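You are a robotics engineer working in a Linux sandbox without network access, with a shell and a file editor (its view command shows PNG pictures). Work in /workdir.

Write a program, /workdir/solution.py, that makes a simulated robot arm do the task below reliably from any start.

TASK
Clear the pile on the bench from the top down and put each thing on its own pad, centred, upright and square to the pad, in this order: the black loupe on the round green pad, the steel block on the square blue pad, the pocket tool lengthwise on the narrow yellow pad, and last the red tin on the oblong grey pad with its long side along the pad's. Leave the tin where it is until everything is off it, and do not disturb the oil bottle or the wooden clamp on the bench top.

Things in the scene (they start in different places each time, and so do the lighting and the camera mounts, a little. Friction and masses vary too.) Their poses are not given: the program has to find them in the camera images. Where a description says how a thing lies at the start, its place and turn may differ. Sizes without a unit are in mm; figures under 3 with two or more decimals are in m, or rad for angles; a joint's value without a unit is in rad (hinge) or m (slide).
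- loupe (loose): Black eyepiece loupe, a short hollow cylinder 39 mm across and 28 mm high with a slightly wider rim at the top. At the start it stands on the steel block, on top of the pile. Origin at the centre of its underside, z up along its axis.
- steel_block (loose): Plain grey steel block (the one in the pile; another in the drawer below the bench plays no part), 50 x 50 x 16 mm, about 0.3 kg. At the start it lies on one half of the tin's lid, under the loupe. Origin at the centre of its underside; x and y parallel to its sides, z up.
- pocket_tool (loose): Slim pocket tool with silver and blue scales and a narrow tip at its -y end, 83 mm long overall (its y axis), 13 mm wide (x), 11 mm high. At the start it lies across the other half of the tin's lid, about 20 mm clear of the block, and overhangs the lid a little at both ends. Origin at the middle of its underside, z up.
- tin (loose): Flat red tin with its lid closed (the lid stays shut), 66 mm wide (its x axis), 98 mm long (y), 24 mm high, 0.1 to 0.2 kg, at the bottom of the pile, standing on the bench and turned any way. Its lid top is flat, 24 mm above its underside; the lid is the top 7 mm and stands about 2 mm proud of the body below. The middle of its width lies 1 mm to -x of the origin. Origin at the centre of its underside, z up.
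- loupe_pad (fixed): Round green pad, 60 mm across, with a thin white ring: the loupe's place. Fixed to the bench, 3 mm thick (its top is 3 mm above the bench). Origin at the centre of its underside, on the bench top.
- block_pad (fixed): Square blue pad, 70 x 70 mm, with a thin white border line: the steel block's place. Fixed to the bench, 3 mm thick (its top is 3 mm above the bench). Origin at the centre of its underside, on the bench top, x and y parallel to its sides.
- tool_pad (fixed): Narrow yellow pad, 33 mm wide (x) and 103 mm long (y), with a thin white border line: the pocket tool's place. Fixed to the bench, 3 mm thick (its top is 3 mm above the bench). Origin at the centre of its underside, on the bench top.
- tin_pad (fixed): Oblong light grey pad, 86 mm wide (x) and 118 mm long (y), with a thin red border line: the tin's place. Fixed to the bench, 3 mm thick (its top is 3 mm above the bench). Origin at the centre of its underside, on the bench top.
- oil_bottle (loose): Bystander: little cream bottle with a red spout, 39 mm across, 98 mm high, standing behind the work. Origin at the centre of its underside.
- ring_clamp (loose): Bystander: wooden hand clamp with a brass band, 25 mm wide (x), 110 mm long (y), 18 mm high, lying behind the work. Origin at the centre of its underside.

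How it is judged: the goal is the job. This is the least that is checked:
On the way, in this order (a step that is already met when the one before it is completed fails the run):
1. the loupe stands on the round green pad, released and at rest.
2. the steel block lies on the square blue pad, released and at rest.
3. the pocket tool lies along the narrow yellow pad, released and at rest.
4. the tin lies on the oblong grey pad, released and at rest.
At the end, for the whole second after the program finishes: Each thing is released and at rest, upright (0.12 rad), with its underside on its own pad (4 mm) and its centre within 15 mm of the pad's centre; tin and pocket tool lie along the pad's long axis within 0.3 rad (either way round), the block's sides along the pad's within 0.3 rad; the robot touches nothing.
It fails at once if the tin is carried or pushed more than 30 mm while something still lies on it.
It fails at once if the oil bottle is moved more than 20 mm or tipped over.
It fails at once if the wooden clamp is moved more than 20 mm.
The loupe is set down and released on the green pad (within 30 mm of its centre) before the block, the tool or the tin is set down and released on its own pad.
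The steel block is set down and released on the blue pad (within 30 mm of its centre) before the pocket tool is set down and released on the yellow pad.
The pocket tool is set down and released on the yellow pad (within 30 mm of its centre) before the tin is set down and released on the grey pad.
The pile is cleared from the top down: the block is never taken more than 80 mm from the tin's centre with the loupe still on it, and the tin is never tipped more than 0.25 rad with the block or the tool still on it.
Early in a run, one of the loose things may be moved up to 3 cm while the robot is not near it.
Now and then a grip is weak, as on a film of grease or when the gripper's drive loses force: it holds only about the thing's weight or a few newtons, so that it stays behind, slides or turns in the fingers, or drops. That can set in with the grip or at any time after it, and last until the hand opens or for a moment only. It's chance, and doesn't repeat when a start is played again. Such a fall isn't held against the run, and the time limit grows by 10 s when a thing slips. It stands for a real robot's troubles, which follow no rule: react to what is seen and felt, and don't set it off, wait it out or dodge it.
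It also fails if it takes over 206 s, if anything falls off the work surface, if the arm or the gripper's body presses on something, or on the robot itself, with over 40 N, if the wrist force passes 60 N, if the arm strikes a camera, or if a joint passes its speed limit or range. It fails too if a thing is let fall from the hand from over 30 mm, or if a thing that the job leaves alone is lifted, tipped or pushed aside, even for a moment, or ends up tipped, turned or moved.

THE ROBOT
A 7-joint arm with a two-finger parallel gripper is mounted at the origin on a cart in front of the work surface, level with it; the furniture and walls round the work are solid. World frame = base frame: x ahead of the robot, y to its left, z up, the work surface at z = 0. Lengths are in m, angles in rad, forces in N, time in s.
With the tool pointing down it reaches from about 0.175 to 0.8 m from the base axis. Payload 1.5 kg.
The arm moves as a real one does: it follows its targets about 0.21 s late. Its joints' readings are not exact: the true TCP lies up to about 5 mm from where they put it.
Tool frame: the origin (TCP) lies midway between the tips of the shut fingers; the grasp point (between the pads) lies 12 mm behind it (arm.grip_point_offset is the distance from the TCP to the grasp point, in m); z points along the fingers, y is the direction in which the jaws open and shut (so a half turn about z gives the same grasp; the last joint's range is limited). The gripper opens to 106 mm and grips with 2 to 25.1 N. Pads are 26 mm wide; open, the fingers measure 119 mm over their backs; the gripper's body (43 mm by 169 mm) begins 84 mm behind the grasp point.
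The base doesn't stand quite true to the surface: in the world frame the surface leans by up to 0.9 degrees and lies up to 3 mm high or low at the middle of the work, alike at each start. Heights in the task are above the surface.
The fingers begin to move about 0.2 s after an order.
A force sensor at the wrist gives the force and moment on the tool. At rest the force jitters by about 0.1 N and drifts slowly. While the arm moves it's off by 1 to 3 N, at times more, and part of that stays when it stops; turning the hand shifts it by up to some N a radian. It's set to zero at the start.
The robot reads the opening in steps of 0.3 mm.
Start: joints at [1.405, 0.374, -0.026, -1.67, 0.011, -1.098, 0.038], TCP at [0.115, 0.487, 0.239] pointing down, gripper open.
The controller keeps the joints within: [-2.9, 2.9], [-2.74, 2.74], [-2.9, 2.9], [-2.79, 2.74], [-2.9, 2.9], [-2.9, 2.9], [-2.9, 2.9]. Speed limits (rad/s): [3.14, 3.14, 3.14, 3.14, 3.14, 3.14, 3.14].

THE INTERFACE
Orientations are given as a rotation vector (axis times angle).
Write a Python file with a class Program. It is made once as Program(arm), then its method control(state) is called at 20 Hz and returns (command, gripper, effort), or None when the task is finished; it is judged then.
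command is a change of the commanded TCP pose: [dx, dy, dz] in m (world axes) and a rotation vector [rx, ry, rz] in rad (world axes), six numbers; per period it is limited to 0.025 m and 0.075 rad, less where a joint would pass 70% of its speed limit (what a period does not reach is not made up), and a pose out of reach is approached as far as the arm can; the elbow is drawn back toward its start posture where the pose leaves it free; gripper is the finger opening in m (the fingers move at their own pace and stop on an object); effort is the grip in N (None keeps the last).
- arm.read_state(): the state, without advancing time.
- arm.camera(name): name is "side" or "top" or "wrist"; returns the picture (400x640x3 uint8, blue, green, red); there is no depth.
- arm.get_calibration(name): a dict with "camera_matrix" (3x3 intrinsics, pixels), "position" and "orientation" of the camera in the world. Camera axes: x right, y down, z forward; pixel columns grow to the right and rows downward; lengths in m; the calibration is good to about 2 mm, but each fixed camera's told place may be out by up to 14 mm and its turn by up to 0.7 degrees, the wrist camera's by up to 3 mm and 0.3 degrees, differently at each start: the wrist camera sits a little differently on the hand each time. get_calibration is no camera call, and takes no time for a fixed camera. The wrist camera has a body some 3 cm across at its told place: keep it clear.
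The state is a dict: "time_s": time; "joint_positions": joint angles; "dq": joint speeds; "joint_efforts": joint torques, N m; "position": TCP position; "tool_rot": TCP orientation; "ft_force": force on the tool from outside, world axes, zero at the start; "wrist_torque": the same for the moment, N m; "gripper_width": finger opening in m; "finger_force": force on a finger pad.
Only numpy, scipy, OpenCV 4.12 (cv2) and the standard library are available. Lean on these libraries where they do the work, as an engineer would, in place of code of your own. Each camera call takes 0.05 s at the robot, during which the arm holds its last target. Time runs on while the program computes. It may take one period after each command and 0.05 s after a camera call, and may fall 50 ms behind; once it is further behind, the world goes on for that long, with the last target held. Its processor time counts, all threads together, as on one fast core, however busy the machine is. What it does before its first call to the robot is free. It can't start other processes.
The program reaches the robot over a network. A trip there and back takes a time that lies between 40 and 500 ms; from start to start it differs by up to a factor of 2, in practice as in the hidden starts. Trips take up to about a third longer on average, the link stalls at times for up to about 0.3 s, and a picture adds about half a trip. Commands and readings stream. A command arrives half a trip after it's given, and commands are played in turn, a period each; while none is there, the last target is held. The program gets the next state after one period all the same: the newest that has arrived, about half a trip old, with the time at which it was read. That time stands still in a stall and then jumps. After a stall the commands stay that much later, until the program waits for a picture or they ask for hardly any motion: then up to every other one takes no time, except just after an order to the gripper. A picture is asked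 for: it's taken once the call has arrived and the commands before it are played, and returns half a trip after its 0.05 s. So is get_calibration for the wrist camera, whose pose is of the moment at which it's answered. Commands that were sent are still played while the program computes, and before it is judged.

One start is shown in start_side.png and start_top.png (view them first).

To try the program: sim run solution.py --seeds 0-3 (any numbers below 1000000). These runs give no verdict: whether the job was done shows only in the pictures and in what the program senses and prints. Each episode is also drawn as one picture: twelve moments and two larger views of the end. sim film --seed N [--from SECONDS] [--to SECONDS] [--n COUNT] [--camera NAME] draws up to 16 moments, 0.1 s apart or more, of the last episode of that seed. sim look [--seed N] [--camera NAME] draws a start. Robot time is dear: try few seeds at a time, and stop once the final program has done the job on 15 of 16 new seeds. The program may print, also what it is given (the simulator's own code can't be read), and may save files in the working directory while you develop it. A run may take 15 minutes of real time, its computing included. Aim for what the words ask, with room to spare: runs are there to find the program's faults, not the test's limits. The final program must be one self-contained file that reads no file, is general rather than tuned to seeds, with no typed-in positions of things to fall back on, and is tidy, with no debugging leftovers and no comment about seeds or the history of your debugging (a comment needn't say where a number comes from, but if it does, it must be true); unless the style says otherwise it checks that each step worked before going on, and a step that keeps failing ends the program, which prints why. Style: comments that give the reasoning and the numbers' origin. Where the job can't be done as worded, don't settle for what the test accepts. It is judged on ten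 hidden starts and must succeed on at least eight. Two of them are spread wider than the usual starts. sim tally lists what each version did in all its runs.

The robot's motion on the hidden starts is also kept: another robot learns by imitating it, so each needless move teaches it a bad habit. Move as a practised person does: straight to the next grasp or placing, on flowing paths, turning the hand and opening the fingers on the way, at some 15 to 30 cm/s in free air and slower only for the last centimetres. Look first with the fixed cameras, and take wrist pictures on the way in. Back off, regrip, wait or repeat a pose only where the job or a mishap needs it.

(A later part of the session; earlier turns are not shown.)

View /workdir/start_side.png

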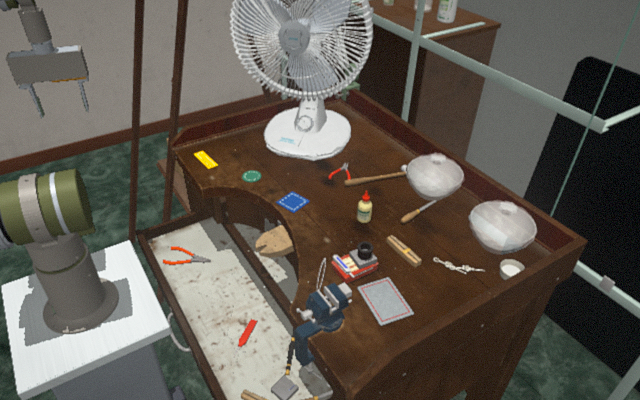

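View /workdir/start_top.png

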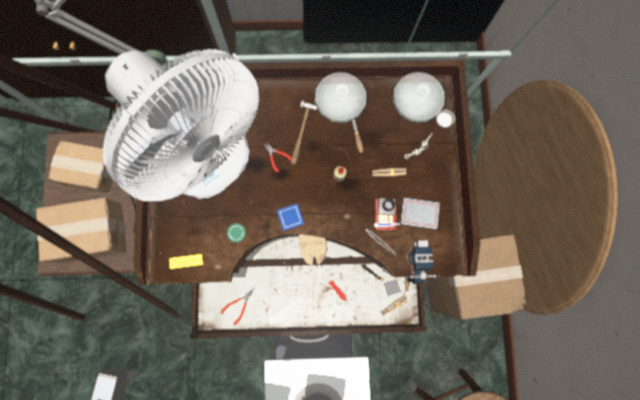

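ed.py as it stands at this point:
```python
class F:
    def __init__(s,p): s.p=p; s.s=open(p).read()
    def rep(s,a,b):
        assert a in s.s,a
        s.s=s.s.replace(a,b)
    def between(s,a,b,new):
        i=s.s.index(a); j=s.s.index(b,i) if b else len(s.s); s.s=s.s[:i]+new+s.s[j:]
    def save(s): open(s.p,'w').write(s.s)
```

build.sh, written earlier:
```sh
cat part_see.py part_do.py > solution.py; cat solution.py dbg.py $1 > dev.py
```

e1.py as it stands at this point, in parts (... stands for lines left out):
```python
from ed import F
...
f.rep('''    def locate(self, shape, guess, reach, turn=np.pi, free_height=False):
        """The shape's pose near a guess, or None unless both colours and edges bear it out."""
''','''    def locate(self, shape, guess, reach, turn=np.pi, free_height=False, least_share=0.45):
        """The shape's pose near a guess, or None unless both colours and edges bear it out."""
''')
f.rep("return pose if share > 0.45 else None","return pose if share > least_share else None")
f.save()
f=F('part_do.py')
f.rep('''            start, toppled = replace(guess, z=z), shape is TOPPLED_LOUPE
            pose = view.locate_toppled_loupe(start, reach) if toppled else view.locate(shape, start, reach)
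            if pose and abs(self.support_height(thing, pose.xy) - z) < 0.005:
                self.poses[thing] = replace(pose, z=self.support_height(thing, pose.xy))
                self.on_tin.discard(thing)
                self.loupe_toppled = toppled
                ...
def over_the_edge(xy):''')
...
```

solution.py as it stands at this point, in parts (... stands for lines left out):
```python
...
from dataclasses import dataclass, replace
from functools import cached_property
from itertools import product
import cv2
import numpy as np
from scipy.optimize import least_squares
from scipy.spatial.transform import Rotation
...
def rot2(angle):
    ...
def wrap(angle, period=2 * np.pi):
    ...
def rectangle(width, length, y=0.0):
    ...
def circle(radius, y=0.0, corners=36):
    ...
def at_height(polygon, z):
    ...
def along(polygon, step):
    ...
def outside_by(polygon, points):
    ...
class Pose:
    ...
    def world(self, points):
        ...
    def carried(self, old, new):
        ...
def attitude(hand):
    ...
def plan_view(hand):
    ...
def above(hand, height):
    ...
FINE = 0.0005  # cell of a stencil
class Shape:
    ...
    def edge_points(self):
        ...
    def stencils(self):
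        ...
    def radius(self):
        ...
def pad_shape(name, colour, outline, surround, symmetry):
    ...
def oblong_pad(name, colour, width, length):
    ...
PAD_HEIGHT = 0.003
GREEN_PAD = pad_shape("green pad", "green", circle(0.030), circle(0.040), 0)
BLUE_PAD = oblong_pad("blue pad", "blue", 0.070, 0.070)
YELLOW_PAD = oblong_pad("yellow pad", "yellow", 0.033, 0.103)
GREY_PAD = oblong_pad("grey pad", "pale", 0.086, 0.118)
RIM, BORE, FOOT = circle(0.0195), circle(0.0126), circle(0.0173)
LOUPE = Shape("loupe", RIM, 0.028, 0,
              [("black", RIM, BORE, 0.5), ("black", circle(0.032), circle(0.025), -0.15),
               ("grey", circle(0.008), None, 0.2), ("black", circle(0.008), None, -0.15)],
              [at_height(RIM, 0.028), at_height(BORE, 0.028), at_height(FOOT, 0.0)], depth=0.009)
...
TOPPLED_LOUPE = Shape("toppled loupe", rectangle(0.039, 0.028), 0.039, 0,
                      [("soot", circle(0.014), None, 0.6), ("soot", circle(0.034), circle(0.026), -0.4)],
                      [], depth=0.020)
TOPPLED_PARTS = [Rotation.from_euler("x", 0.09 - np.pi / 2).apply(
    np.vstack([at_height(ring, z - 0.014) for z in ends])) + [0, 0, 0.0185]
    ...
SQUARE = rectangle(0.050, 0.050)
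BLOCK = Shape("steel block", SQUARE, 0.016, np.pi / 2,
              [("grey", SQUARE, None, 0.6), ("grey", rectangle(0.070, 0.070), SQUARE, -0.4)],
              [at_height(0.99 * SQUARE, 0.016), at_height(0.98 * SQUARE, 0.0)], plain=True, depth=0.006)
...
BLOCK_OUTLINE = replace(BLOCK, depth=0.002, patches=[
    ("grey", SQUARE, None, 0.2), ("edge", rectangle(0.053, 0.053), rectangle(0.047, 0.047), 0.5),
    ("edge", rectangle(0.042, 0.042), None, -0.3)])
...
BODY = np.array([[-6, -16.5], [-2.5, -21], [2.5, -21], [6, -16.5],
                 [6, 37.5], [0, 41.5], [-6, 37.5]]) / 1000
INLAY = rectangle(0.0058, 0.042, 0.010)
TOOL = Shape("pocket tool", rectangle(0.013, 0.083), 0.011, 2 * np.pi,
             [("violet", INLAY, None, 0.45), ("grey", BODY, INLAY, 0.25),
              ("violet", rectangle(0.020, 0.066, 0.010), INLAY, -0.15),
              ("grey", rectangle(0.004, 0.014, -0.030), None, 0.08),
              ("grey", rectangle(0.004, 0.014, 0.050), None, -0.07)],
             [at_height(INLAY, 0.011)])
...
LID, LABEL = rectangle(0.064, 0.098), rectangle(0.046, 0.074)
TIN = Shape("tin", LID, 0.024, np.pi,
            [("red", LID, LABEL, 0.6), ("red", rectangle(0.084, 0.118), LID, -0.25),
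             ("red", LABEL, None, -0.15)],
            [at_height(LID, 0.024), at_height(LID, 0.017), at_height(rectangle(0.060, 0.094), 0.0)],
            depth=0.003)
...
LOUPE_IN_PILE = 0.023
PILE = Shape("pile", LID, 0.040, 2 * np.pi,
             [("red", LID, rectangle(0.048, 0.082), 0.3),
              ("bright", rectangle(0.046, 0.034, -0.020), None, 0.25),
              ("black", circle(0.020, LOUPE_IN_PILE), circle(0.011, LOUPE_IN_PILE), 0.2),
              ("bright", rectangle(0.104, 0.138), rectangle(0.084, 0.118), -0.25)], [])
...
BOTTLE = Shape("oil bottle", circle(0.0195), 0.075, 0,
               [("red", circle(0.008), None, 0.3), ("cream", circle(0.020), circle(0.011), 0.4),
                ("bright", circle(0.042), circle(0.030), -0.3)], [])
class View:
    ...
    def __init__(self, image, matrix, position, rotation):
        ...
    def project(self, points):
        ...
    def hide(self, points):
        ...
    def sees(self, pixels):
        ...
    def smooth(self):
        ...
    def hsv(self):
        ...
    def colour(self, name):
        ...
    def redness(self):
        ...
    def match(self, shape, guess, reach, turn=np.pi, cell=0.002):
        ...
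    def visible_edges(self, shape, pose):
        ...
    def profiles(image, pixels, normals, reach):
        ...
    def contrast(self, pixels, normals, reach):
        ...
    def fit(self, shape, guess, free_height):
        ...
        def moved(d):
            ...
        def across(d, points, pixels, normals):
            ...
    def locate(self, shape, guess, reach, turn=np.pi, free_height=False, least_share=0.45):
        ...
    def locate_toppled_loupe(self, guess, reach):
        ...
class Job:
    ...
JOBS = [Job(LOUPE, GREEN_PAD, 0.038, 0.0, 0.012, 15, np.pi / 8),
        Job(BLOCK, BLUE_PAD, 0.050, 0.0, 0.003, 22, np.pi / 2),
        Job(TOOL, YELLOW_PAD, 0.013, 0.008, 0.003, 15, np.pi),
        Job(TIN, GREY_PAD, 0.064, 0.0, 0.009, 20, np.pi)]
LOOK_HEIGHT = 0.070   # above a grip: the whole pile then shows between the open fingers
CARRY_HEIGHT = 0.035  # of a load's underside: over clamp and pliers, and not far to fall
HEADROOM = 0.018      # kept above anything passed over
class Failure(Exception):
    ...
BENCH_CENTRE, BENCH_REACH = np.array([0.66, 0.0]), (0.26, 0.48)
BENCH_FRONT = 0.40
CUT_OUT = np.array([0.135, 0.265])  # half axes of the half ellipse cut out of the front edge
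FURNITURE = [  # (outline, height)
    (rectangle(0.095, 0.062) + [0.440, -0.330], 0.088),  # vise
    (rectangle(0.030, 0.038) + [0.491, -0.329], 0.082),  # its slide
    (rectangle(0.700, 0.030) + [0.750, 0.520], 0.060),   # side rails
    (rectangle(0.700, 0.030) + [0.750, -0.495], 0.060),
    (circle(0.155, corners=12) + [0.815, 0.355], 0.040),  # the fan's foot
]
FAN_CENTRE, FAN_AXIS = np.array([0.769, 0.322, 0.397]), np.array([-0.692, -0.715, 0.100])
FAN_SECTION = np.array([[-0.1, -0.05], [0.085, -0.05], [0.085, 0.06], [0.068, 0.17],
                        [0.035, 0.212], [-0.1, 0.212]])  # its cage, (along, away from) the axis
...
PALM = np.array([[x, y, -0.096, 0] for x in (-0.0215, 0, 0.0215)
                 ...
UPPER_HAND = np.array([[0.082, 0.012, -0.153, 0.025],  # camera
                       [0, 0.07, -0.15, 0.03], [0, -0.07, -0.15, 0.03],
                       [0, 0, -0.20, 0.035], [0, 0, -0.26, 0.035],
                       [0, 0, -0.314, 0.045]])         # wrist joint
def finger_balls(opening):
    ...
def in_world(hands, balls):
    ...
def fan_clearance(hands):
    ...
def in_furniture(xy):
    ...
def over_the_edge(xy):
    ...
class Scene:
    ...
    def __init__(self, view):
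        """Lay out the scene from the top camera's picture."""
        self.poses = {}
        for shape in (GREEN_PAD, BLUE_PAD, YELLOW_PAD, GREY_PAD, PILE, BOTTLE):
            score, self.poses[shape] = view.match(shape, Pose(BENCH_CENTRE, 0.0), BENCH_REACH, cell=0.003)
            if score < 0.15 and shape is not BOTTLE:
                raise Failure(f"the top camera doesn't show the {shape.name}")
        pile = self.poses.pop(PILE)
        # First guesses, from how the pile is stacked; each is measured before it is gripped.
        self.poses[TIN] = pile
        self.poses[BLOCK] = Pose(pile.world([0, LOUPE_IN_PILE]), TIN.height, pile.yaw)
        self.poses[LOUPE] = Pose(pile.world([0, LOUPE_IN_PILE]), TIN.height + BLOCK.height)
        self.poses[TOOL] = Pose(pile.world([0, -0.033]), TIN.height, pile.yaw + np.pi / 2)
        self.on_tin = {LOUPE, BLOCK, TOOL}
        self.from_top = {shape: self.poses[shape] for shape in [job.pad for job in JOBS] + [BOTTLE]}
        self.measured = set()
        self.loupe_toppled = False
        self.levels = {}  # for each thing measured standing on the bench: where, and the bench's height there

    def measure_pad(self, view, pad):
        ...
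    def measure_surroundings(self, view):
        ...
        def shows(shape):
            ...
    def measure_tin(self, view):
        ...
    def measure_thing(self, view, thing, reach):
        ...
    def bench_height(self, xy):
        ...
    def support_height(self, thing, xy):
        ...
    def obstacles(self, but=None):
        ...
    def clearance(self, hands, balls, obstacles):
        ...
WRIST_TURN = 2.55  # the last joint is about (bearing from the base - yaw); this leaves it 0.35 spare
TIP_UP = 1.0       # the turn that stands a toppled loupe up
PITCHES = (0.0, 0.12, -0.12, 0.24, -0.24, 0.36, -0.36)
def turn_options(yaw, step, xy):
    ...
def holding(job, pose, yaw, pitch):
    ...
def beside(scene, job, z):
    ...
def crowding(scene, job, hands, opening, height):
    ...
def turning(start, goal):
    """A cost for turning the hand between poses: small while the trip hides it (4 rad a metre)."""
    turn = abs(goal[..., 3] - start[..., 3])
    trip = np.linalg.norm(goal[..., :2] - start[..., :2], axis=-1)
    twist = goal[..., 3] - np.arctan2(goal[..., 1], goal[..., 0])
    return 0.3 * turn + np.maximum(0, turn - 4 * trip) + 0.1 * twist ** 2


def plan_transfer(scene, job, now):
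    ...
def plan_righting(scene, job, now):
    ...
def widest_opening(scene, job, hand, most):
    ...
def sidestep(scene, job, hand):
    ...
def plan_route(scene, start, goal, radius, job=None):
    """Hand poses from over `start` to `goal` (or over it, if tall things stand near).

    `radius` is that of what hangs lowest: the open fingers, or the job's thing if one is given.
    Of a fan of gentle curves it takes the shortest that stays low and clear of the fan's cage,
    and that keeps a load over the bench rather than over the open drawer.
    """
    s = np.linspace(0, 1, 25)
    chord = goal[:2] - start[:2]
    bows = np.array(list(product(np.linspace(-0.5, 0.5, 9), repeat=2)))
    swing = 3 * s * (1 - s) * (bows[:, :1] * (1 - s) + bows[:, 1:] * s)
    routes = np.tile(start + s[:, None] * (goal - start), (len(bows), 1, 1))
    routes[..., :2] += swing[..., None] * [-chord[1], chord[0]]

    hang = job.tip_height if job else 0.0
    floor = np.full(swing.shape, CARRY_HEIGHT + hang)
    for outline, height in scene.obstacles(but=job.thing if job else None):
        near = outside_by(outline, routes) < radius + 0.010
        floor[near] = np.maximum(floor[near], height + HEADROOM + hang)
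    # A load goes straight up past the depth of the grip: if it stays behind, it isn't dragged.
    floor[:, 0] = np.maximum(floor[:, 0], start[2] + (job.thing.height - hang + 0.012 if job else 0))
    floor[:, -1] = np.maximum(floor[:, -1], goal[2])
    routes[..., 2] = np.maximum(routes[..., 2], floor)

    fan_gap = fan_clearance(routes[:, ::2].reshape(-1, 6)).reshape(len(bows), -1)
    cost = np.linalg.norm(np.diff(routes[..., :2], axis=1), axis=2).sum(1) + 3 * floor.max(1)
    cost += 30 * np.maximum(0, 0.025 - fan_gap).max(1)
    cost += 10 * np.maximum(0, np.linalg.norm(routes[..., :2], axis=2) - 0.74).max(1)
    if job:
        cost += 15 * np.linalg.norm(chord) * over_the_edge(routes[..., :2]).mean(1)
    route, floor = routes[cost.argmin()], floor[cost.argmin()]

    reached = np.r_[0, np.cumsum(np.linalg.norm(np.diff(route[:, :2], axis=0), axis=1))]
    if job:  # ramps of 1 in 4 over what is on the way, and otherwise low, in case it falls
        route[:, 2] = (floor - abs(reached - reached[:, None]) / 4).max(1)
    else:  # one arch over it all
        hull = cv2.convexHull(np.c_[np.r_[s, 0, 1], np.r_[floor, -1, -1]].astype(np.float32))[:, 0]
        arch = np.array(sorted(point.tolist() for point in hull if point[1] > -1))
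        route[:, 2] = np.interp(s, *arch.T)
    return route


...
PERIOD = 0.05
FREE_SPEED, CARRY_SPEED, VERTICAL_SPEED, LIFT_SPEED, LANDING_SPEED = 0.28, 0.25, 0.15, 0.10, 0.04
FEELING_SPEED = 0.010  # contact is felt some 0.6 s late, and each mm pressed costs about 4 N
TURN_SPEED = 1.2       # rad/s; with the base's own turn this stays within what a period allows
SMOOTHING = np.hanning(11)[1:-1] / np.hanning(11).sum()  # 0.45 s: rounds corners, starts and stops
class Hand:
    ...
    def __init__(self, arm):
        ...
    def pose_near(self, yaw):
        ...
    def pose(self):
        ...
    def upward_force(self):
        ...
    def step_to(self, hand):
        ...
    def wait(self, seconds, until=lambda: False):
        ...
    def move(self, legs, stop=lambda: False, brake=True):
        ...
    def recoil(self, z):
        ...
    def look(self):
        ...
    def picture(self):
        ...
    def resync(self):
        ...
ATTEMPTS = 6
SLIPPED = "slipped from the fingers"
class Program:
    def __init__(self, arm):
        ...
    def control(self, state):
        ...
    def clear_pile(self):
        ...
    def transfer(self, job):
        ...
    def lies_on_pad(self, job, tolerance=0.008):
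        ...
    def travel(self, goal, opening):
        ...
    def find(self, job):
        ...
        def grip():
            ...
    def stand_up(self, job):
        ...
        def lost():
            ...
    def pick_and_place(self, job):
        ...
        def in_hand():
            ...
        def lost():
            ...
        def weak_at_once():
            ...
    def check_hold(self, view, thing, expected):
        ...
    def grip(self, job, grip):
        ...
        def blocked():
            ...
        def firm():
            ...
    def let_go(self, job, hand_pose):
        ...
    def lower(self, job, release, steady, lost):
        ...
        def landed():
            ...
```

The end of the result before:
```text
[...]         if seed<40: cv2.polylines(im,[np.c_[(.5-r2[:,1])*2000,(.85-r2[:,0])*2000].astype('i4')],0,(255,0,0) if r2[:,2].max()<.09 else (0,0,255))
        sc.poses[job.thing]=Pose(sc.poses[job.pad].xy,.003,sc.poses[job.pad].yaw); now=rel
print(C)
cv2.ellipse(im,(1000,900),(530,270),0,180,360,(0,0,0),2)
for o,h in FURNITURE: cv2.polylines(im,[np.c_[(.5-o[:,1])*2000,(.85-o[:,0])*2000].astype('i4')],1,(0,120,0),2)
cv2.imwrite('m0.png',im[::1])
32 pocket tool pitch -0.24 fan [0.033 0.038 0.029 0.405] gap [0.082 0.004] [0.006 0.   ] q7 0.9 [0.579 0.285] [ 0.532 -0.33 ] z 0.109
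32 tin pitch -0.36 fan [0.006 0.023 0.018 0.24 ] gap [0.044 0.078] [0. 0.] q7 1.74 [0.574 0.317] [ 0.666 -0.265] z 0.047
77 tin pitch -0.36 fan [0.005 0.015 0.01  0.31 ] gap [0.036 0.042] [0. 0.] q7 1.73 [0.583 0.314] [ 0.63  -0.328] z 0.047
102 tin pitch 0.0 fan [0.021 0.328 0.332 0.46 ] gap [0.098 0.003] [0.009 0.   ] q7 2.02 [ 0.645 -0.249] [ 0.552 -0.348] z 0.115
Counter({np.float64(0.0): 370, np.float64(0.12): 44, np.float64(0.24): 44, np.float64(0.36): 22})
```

```bash
cd /workdir && cat > e2.py <<'E'
from ed import F
f=F('part_do.py')
f.rep('''    turn = abs(goal[..., 3] - start[..., 3])
''','''    turn = np.linalg.norm(goal[..., 3:] - start[..., 3:], axis=-1)
''')
f.rep("0.3 * turn + np.maximum(0, turn - 4 * trip)","0.3 * turn + 2 * np.maximum(0, turn - 4 * trip)")
f.save()
E
python3 e2.py; sh build.sh; python3 t_plan.py | tail; awk 'length>110' solution.py; python3 -m pyflakes solution.py 2>&1 | head; wc -l solution.py
```

```text
13 tin pitch 0.24 fan [0.005 0.036 0.024 0.028] gap [0.054 0.04 ] [0. 0.] q7 1.56 [0.585 0.236] [0.558 0.398] z 0.047
32 pocket tool pitch -0.24 fan [0.033 0.038 0.029 0.405] gap [0.082 0.004] [0.006 0.   ] q7 0.9 [0.579 0.285] [ 0.532 -0.33 ] z 0.109
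32 tin pitch -0.36 fan [0.006 0.023 0.018 0.24 ] gap [0.044 0.078] [0. 0.] q7 1.74 [0.574 0.317] [ 0.666 -0.265] z 0.047
77 tin pitch -0.36 fan [0.005 0.015 0.01  0.31 ] gap [0.036 0.042] [0. 0.] q7 1.73 [0.583 0.314] [ 0.63  -0.328] z 0.047
102 tin pitch 0.0 fan [0.021 0.328 0.332 0.46 ] gap [0.098 0.003] [0.009 0.   ] q7 2.02 [ 0.645 -0.249] [ 0.552 -0.348] z 0.115
Counter({np.float64(0.0): 371, np.float64(0.24): 45, np.float64(0.12): 41, np.float64(0.36): 23})
1139 solution.py
```

```bash
cd /workdir && cat > t_dist.py <<'E'
import pickle,glob,re,numpy as np
for f in sorted(glob.glob('d/run_*')):
    L=pickle.load(open(f,'rb')); top={}; fit={}
    for e in L['ev']:
        m=re.match(r'([\d.]+) +(match|fit) ([a-z ]+) ([-\d.]+) .*\(([^()]*)\) \d+ms',e)
        if not m: continue
        t,k,n,s,p=m.groups(); p=np.array(eval(p))
        if k=='match' and n not in top and float(t)<.5: top[n]=p
        if k=='fit' and float(s)>.55: fit.setdefault(n,[]).append((float(t),p))
    if 'tin' not in fit or 'pile' not in top: continue
    pe=[fit[n][0][1][:2]-top[n][:2] for n in top if 'pad' in n and n in fit]
    if not pe: continue
    t0,p0=fit['tin'][0]
    def rel(n):
        if n not in fit: return None
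        t,p=fit[n][0]; tp=[q for tt,q in fit['tin'] if tt<=t][-1]; c,s=np.cos(tp[3]),np.sin(tp[3]); d=p[:2]-tp[:2]
        return int(1e3*(c*d[0]+s*d[1])),int(1e3*(-s*d[0]+c*d[1]))
    ts={t:p for t,p in fit['tin']}
    print(f[-8:-4],'tin-top-paderr',((p0[:2]-top['pile'][:2]-np.mean(pe,0))*1e3).round(),'later',[int(1e3*np.linalg.norm(p[:2]-p0[:2])) for t,p in list(ts.items())[1:4]],rel('loupe'),rel('steel block'),rel('pocket tool'))
E
python3 t_dist.py
```

```text
3185 tin-top-paderr [-5.  2.] later [2, 3, 2] (4, 26) (0, 23) (-110, 114)
3312 tin-top-paderr [5. 3.] later [0, 7, 9] (-2, 17) (0, 20) (0, -33)
3346 tin-top-paderr [-3.  4.] later [0, 1, 3] (1, 24) (1, 23) (0, -33)
3344 tin-top-paderr [ 3. -2.] later [3, 3, 654] (0, 21) (1, 26) (0, -35)
3390 tin-top-paderr [3. 1.] later [3, 4, 8] (1, 20) (0, 22) (2, -34)
3701 tin-top-paderr [5. 0.] later [2, 1, 3] (3, 24) (1, 23) (0, -34)
3703 tin-top-paderr [-11.  -4.] later [4, 5, 8] (-2, 24) (0, 24) (-1, -35)
3704 tin-top-paderr [-0. -3.] later [0, 2, 2] (-7, 22) (-1, 21) (-1, -35)
3705 tin-top-paderr [-0. -5.] later [2, 1, 2] (2, 24) (0, 21) (-1, -35)
3756 tin-top-paderr [1. 1.] later [0, 1, 2] (-1, 19) (-1, 21) (2, -33)
3748 tin-top-paderr [4. 3.] later [1, 2, 4] (-2, 21) (-1, 23) (1, -35)
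3913 tin-top-paderr [1. 3.] later [] (-1, 23) None None
3908 tin-top-paderr [0. 4.] later [] (2, 21) None None
3910 tin-top-paderr [-1.  2.] later [1, 6] (-1, 24) (1, 21) (1, -35)
4190 tin-top-paderr [-1.  5.] later [] (2, 21) None None
4191 tin-top-paderr [-1.  5.] later [] (0, 22) None None
4189 tin-top-paderr [-1.  2.] later [1] (-1, 24) (1, 21) None
4192 tin-top-paderr [3. 2.] later [0, 0, 2] (-1, 24) (0, 21) (0, -35)
4491 tin-top-paderr [ 3. -4.] later [] (0, 19) None None
4490 tin-top-paderr [ 7. -1.] later [] (1, 22) None None
4487 tin-top-paderr [ 1. -3.] later [] (1, 21) None None
4486 tin-top-paderr [-0.  6.] later [] (2, 21) None None
4606 tin-top-paderr [2. 2.] later [2, 2, 4] (-2, 24) (-1, 23) (1, -34)
4604 tin-top-paderr [-5. 10.] later [5, 6, 5] (-3, 11) (0, 24) (0, -36)
4608 tin-top-paderr [-8. -7.] later [2, 4, 2] (-2, 22) (0, 21) (0, -35)
4607 tin-top-paderr [-1. -1.] later [2, 6, 2] (-3, 19) (0, 21) (-1, -36)
```

```bash
cd /workdir && cat > t_dist2.py <<'E'
import pickle,glob,re,numpy as np
for f in sorted(glob.glob('d/run_*')):
    L=pickle.load(open(f,'rb')); o=[]
    for e in L['ev']:
        m=re.match(r'([\d.]+) +match oil bottle ([-\d.]+) \(([^()]*)\) -> \(([^()]*)\)',e)
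        if m and float(m[1])>.5: o.append((m[1],m[2],((np.array(eval(m[4]))-eval(m[3]))[:2]*1e3).round().tolist()))
    if o: print(f[-8:-4],o)
E
python3 t_dist2.py; python3 - <<'E'
import numpy as np
r=np.load('/workdir/d/tops.npy'); b=r[:,5,1:3]
print(np.percentile(b,[0,5,50,95,100],axis=0))
for i,n in enumerate('green blue yellow grey pile'.split()): print(n,np.sort(np.linalg.norm(r[:,i,1:3]-b,axis=1))[:5].round(3), r[:,i,1].max())
E
```

```text
3346 [('16.24', '0.25', [0.0, 10.0])]
3390 [('25.02', '0.31', [-12.0, -12.0])]
3908 [('4.33', '0.55', [20.0, 0.0])]
3910 [('14.22', '0.53', [8.0, -4.0])]
4190 [('4.23', '0.55', [20.0, 0.0])]
4191 [('25.19', '0.37', [-2.0, 2.0])]
4189 [('14.19', '0.51', [8.0, -4.0])]
4490 [('11.50', '0.40', [4.0, 12.0])]
4486 [('4.28', '0.55', [20.0, 0.0])]
[[ 0.73    -0.117  ]
 [ 0.73585 -0.108  ]
 [ 0.772   -0.0615 ]
 [ 0.805   -0.00885]
 [ 0.814    0.123  ]]
green [0.088 0.09  0.091 0.091 0.092] 0.717
blue [0.096 0.096 0.1   0.103 0.106] 0.711
yellow [0.08  0.098 0.106 0.118 0.121] 0.711
grey [0.092 0.097 0.1   0.104 0.109] 0.708
pile [0.084 0.1   0.1   0.102 0.107] 0.6930000000000001
```

```bash
cd /workdir && cat > e3.py <<'E'
from ed import F
f=F('part_do.py')
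f.rep('''    Of a fan of gentle curves it takes the shortest that stays low and clear of the fan's cage,
    and that keeps a load over the bench rather than over the open drawer.
''','''    Of a set of gentle curves it takes the shortest that stays low, clear of the fan's cage and
    within reach, and that keeps a load over the bench rather than over the open drawer.
''')
f.rep('''    if job:
        cost += 15''','''    # Where there is room, the bottle gets 40 mm more: it may have been moved since it was seen.
    to_bottle = np.linalg.norm(routes[..., :2] - scene.poses[BOTTLE].xy, axis=2) - BOTTLE.radius - radius
    cost += 10 * np.maximum(0, 0.040 - to_bottle).max(1)
    if job:
        cost += 15''')
f.rep("the bottle gets 40 mm more: it may","keep 40 mm from the bottle: it may")
f.save()
E
python3 e3.py; sh build.sh; python3 t_plan.py | tail -8; python3 - <<'E'
import ast,re
s=open('/workdir/solution.py').read(); t=ast.parse(s)
names=[n.id for n in ast.walk(t) if isinstance(n,ast.Name) and isinstance(n.ctx,ast.Store)]+[n.name for n in ast.walk(t) if isinstance(n,(ast.FunctionDef,ast.ClassDef))]
print([n for n in set(names) if len(re.findall(r'\b'+n+r'\b',s))<2])
print(max(map(len,s.splitlines())), len(s.splitlines()))
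E
```

View /workdir/m0.png

```text
13 tin pitch 0.24 fan [0.005 0.036 0.024 0.028] gap [0.054 0.04 ] [0. 0.] q7 1.56 [0.585 0.236] [0.558 0.398] z 0.047
32 pocket tool pitch -0.24 fan [0.033 0.038 0.029 0.405] gap [0.082 0.004] [0.006 0.   ] q7 0.9 [0.579 0.285] [ 0.532 -0.33 ] z 0.109
32 tin pitch -0.36 fan [0.006 0.023 0.018 0.24 ] gap [0.044 0.078] [0. 0.] q7 1.74 [0.574 0.317] [ 0.666 -0.265] z 0.047
77 tin pitch -0.36 fan [0.005 0.015 0.01  0.31 ] gap [0.036 0.042] [0. 0.] q7 1.73 [0.583 0.314] [ 0.63  -0.328] z 0.047
102 tin pitch 0.0 fan [0.021 0.328 0.332 0.46 ] gap [0.098 0.003] [0.009 0.   ] q7 2.02 [ 0.645 -0.249] [ 0.552 -0.348] z 0.115
Counter({np.float64(0.0): 371, np.float64(0.24): 45, np.float64(0.12): 41, np.float64(0.36): 23})
['control', 'Program']
110 1142
```

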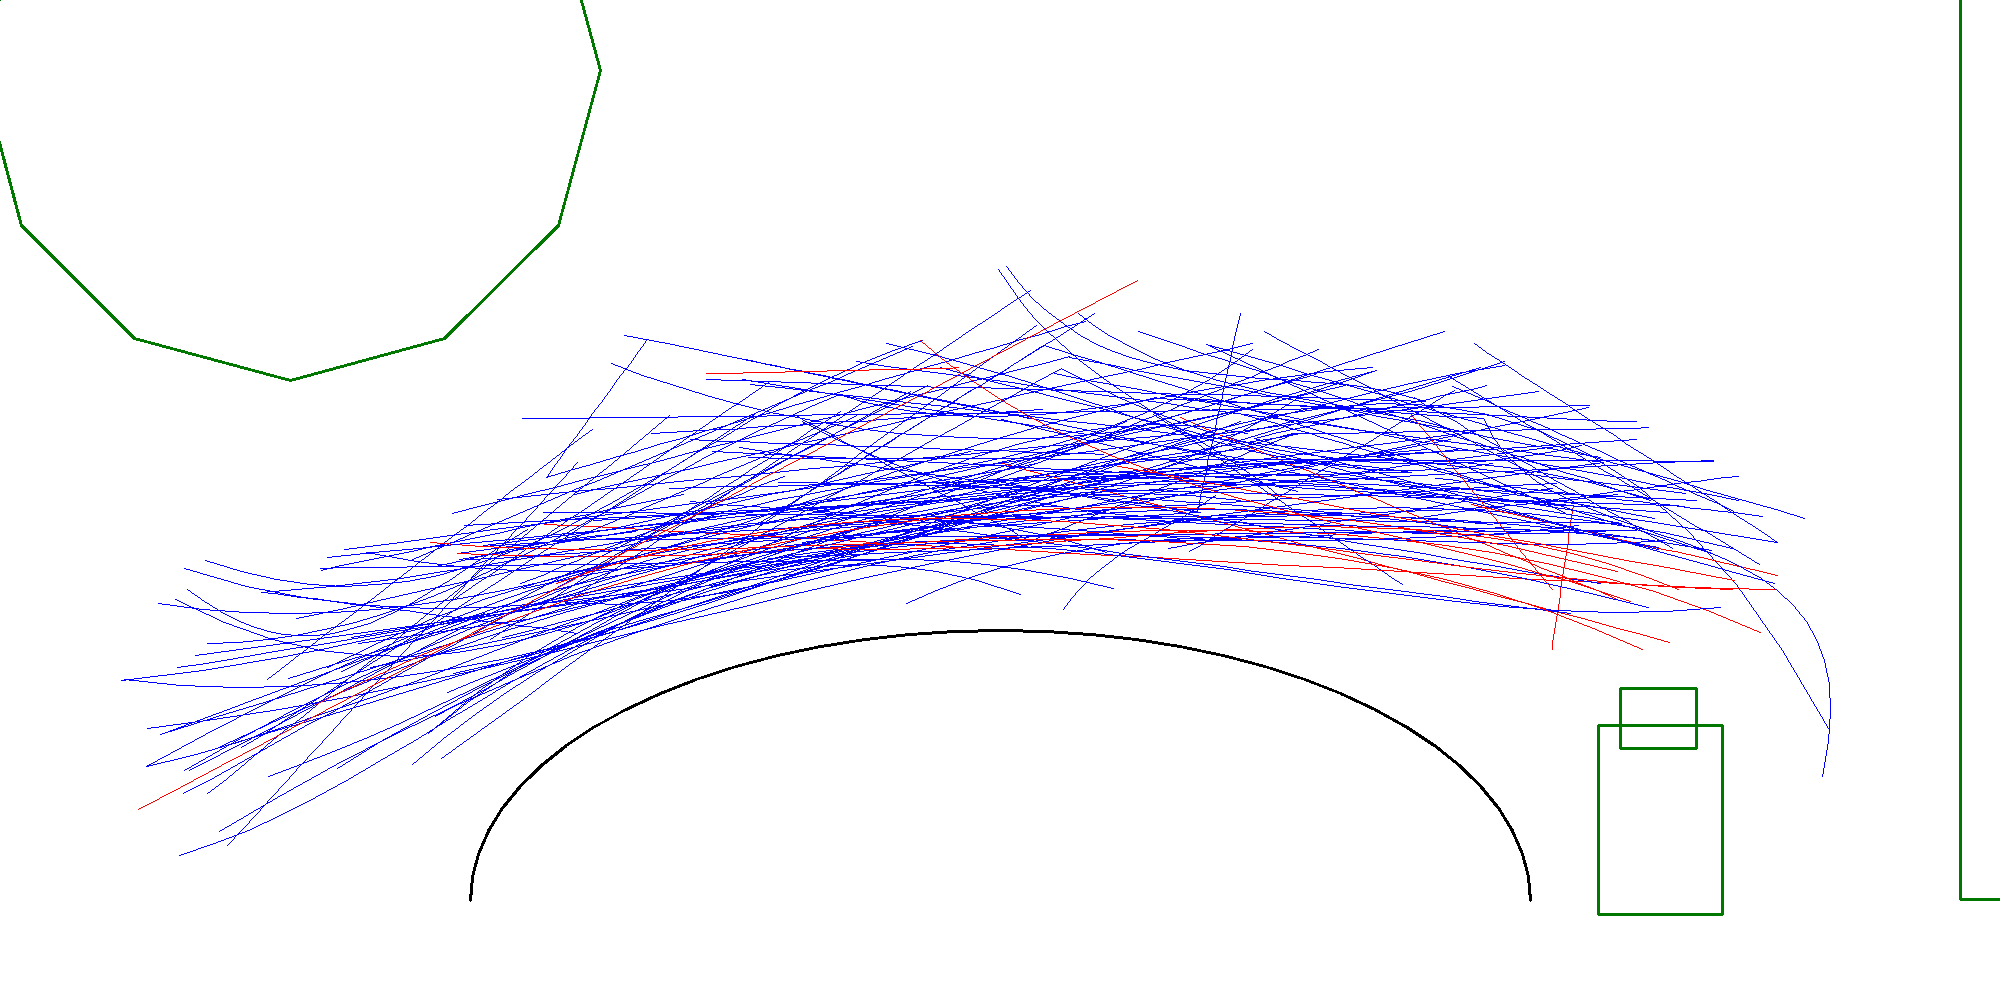

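```bash
cd /workdir && python3 - <<'E'
from ed import F
f=F('part_do.py')
f.rep("            if score < 0.15 and shape is not BOTTLE:\n","            if score < 0.15 and shape is not BOTTLE:  # the bottle may stand too far back to matter\n")
f.save()
E
sh build.sh; md5sum solution.py; sim run solution.py --seeds 200-203 2>&1 | cut -c1-200
```

```text
a96bf9ba329ad02e9ef197455188d542  solution.py
seed 200: ran (49.53 s, 0.47 s of it while the program computed)
  peaks (forces smoothed over 0.04 s; joint_speed as a share of its limit): {'wrist_N': 25.51, 'joint_speed': 0.45}
  printed:
    The tin slipped from the fingers; looking for it again.
    Done: all four things were seen lying on their pads.
seed 201: ran (41.84 s, 0.69 s of it while the program computed)
  peaks (forces smoothed over 0.04 s; joint_speed as a share of its limit): {'wrist_N': 14.88, 'joint_speed': 0.27}
  printed:
    Done: all four things were seen lying on their pads.
seed 202: ran (47.45 s, 0.62 s of it while the program computed)
  peaks (forces smoothed over 0.04 s; joint_speed as a share of its limit): {'wrist_N': 17.15, 'joint_speed': 0.46}
  printed:
    The loupe was held too weakly and has been put back; looking for it again.
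    Done: all four things were seen lying on their pads.
seed 203: ran (45.88 s, 0.62 s of it while the program computed)
  peaks (forces smoothed over 0.04 s; joint_speed as a share of its limit): {'wrist_N': 12.66, 'joint_speed': 0.46}
  printed:
    Done: all four things were seen lying on their pads.
seed 200 drawn, picture: /workdir/pics/film_33_200.png
seed 201 drawn, picture: /workdir/pics/film_33_201.png
seed 202 drawn, picture: /workdir/pics/film_33_202.png
seed 203 drawn, picture: /workdir/pics/film_33_203.png
4 run
```

```bash
cd /workdir && sim film --seed 200 --camera top --n 2; sim film --seed 200 --camera top --n 1 --from 49; python3 -c "
import cv2,glob,os
for f in sorted(glob.glob('pics/*'),key=os.path.getmtime)[-3:]: print(f,cv2.imread(f).shape)"
```

View /workdir/pics/film_33_200.png

```text
picture: /workdir/pics/part_0_200.png
picture: /workdir/pics/part_1_200.png
pics/film_33_203.png (1125, 1200, 3)
pics/part_0_200.png (450, 1200, 3)
pics/part_1_200.png (450, 1200, 3)
```

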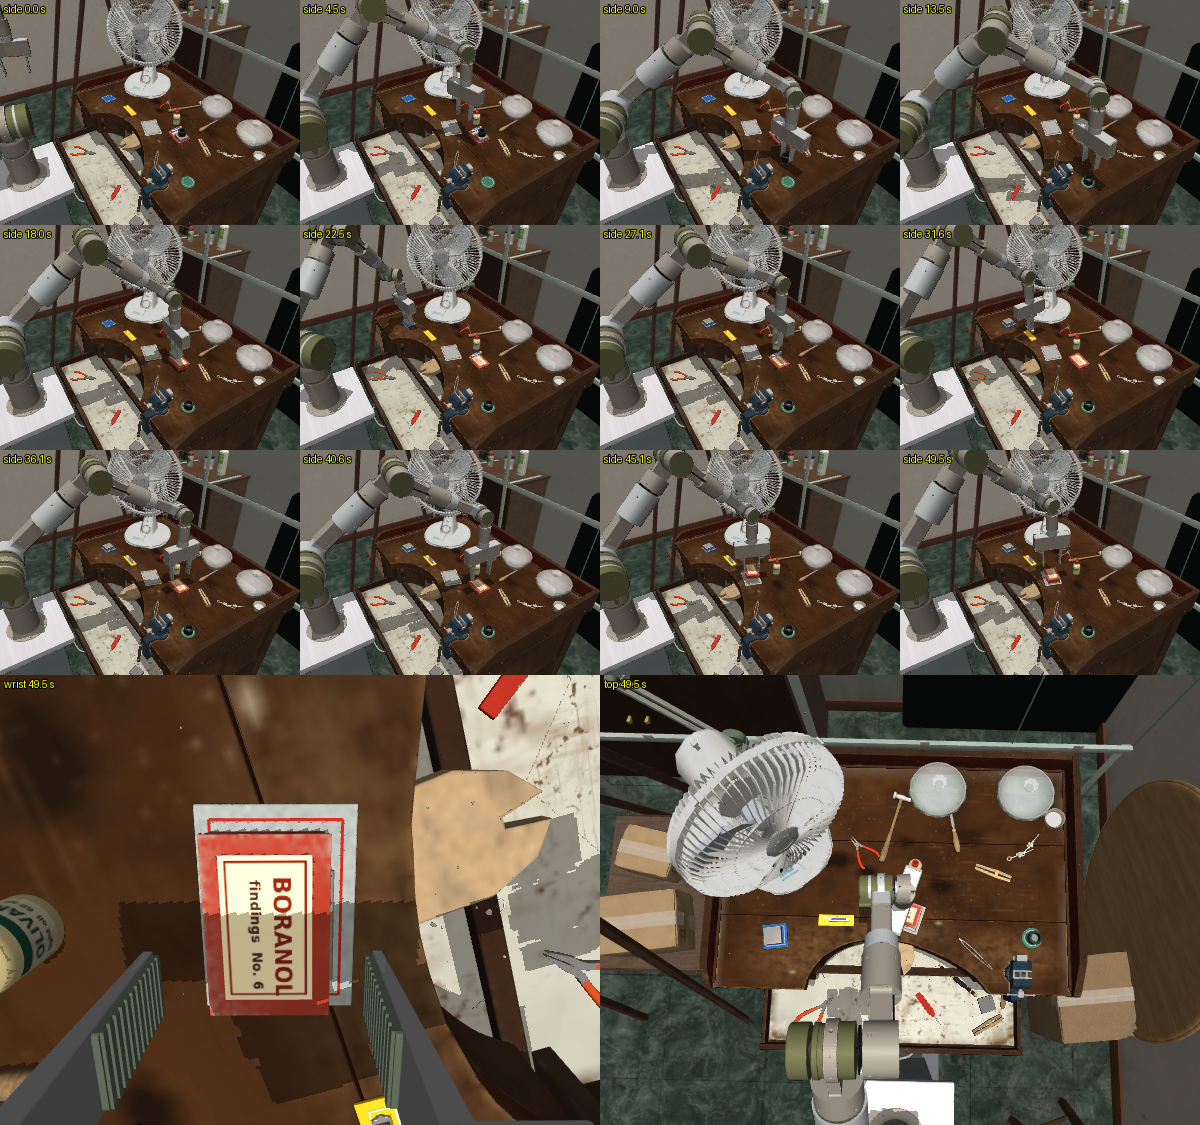

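```bash
cd /workdir && cat > chk.py <<'E'
import sys,subprocess,cv2,glob,os,numpy as np
rows=[]
for s in sys.argv[1:]:
    p=subprocess.run(f'sim film --seed {s} --camera top --n 2',shell=True,capture_output=True,text=True).stdout.split()[-1]
    im=cv2.imread(p); a,b=im[150:340,100:490],im[150:340,700:1090]
    film=cv2.imread(sorted(glob.glob(f'pics/film_*_{s}.png'),key=os.path.getmtime)[-1])
    up=lambda x:cv2.resize(x,None,fx=1.5,fy=1.5,interpolation=cv2.INTER_CUBIC)
    side=cv2.resize(film[520:660,970:1200],(468,285),interpolation=cv2.INTER_CUBIC)
    r=np.hstack([up(b),up(cv2.convertScaleAbs(cv2.absdiff(a,b),alpha=3)),side,cv2.resize(film[675:,:600],(380,285))])
    cv2.putText(r,s,(5,25),0,.9,(0,255,255),2); rows.append(r)
cv2.imwrite('m1.png',np.vstack(rows))
E
python3 chk.py 200 201 202 203
```

View /workdir/m1.png

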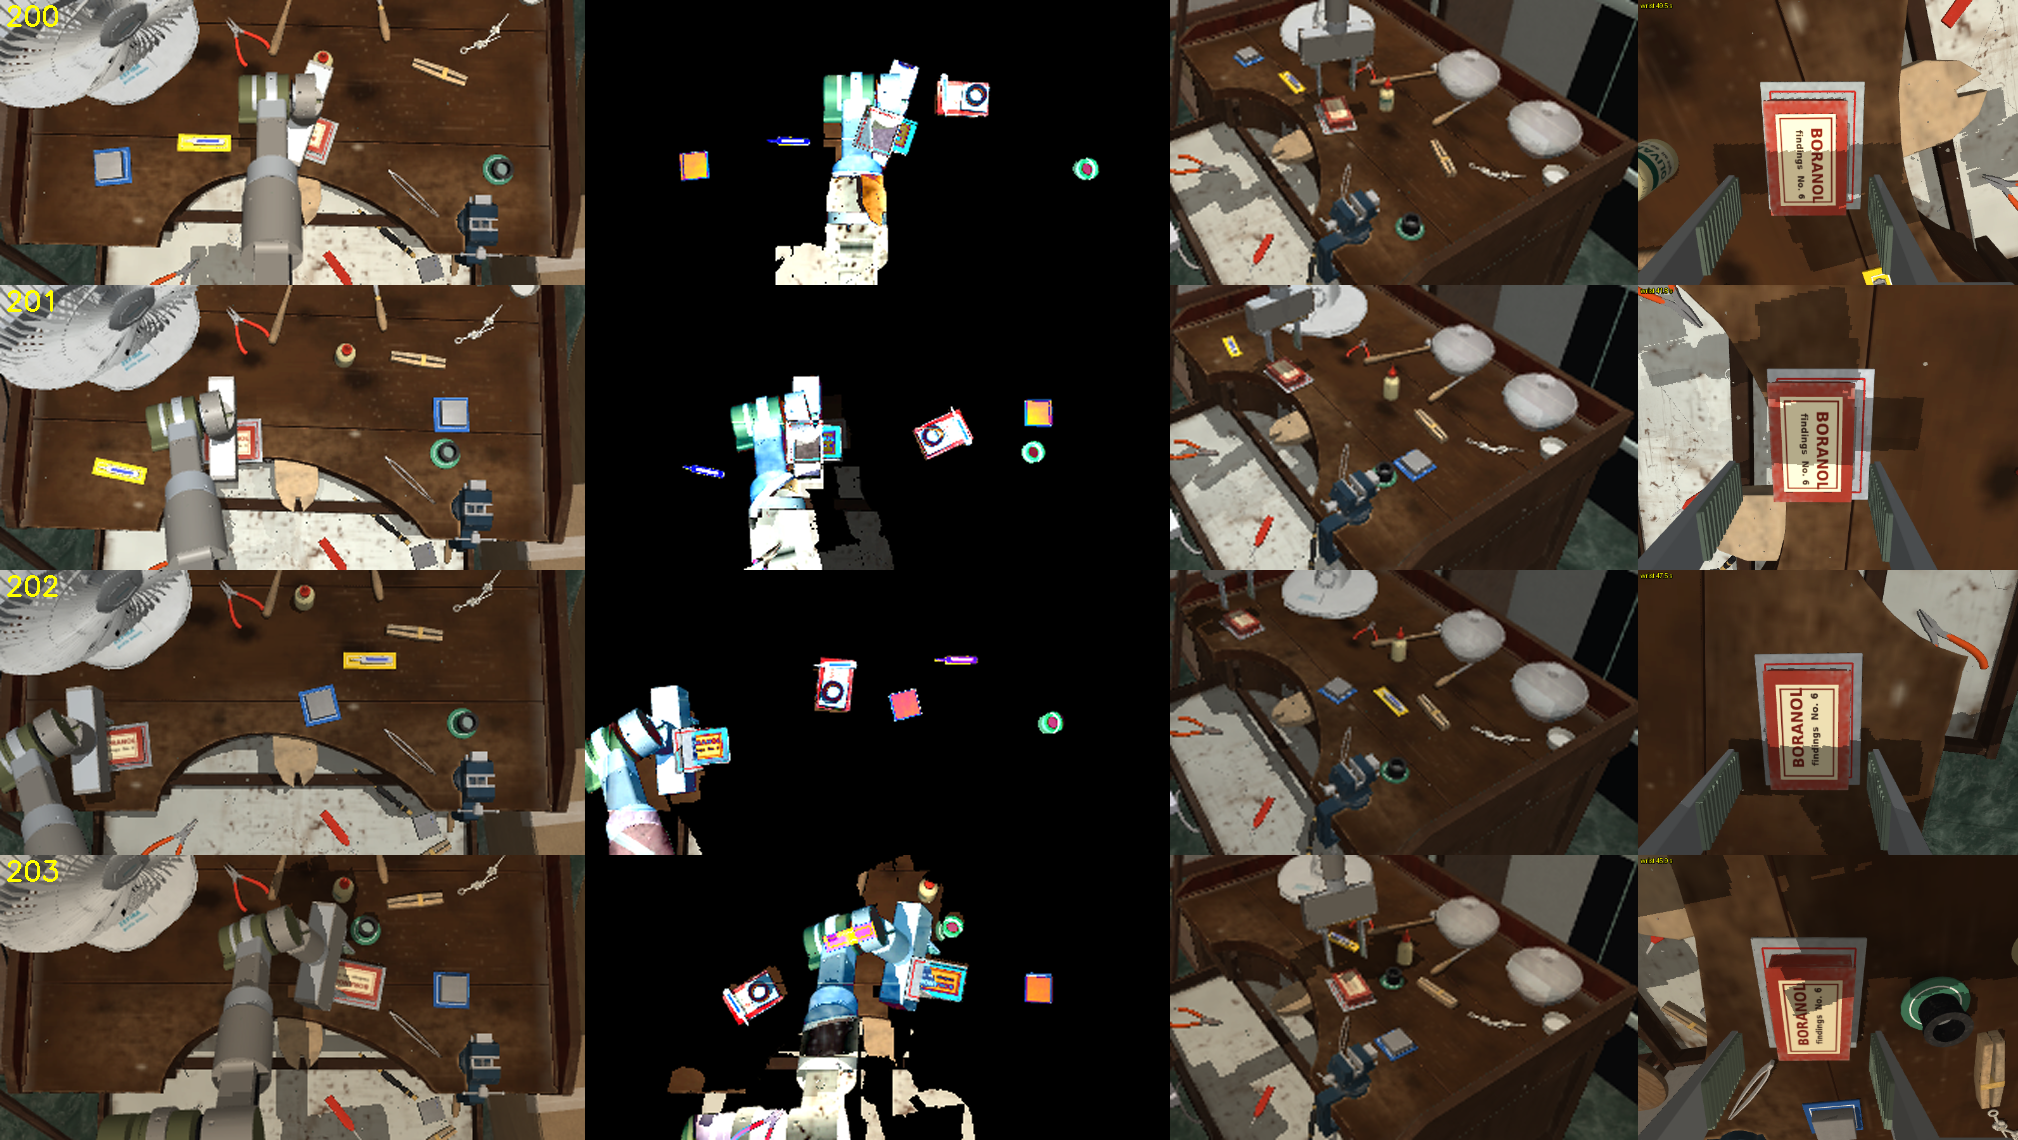

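```bash
cd /workdir && sim run solution.py --seeds 204-207 2>&1 | cut -c1-200 | grep -v drawn; python3 chk.py 204 205 206 207
```

View /workdir/m1.png

```text
seed 204: ran (42.56 s, 0.34 s of it while the program computed)
  peaks (forces smoothed over 0.04 s; joint_speed as a share of its limit): {'wrist_N': 15.98, 'joint_speed': 0.27}
  printed:
    Done: all four things were seen lying on their pads.
seed 205: ran (50.77 s, 0.53 s of it while the program computed)
  peaks (forces smoothed over 0.04 s; joint_speed as a share of its limit): {'wrist_N': 13.47, 'joint_speed': 0.22}
  printed:
    Done: all four things were seen lying on their pads.
seed 206: ran (45.94 s, 0.54 s of it while the program computed)
  peaks (forces smoothed over 0.04 s; joint_speed as a share of its limit): {'wrist_N': 14.14, 'joint_speed': 0.29}
  printed:
    Done: all four things were seen lying on their pads.
seed 207: ran (47.12 s, 0.41 s of it while the program computed)
  peaks (forces smoothed over 0.04 s; joint_speed as a share of its limit): {'wrist_N': 12.58, 'joint_speed': 0.32}
  printed:
    Done: all four things were seen lying on their pads.
4 run
```

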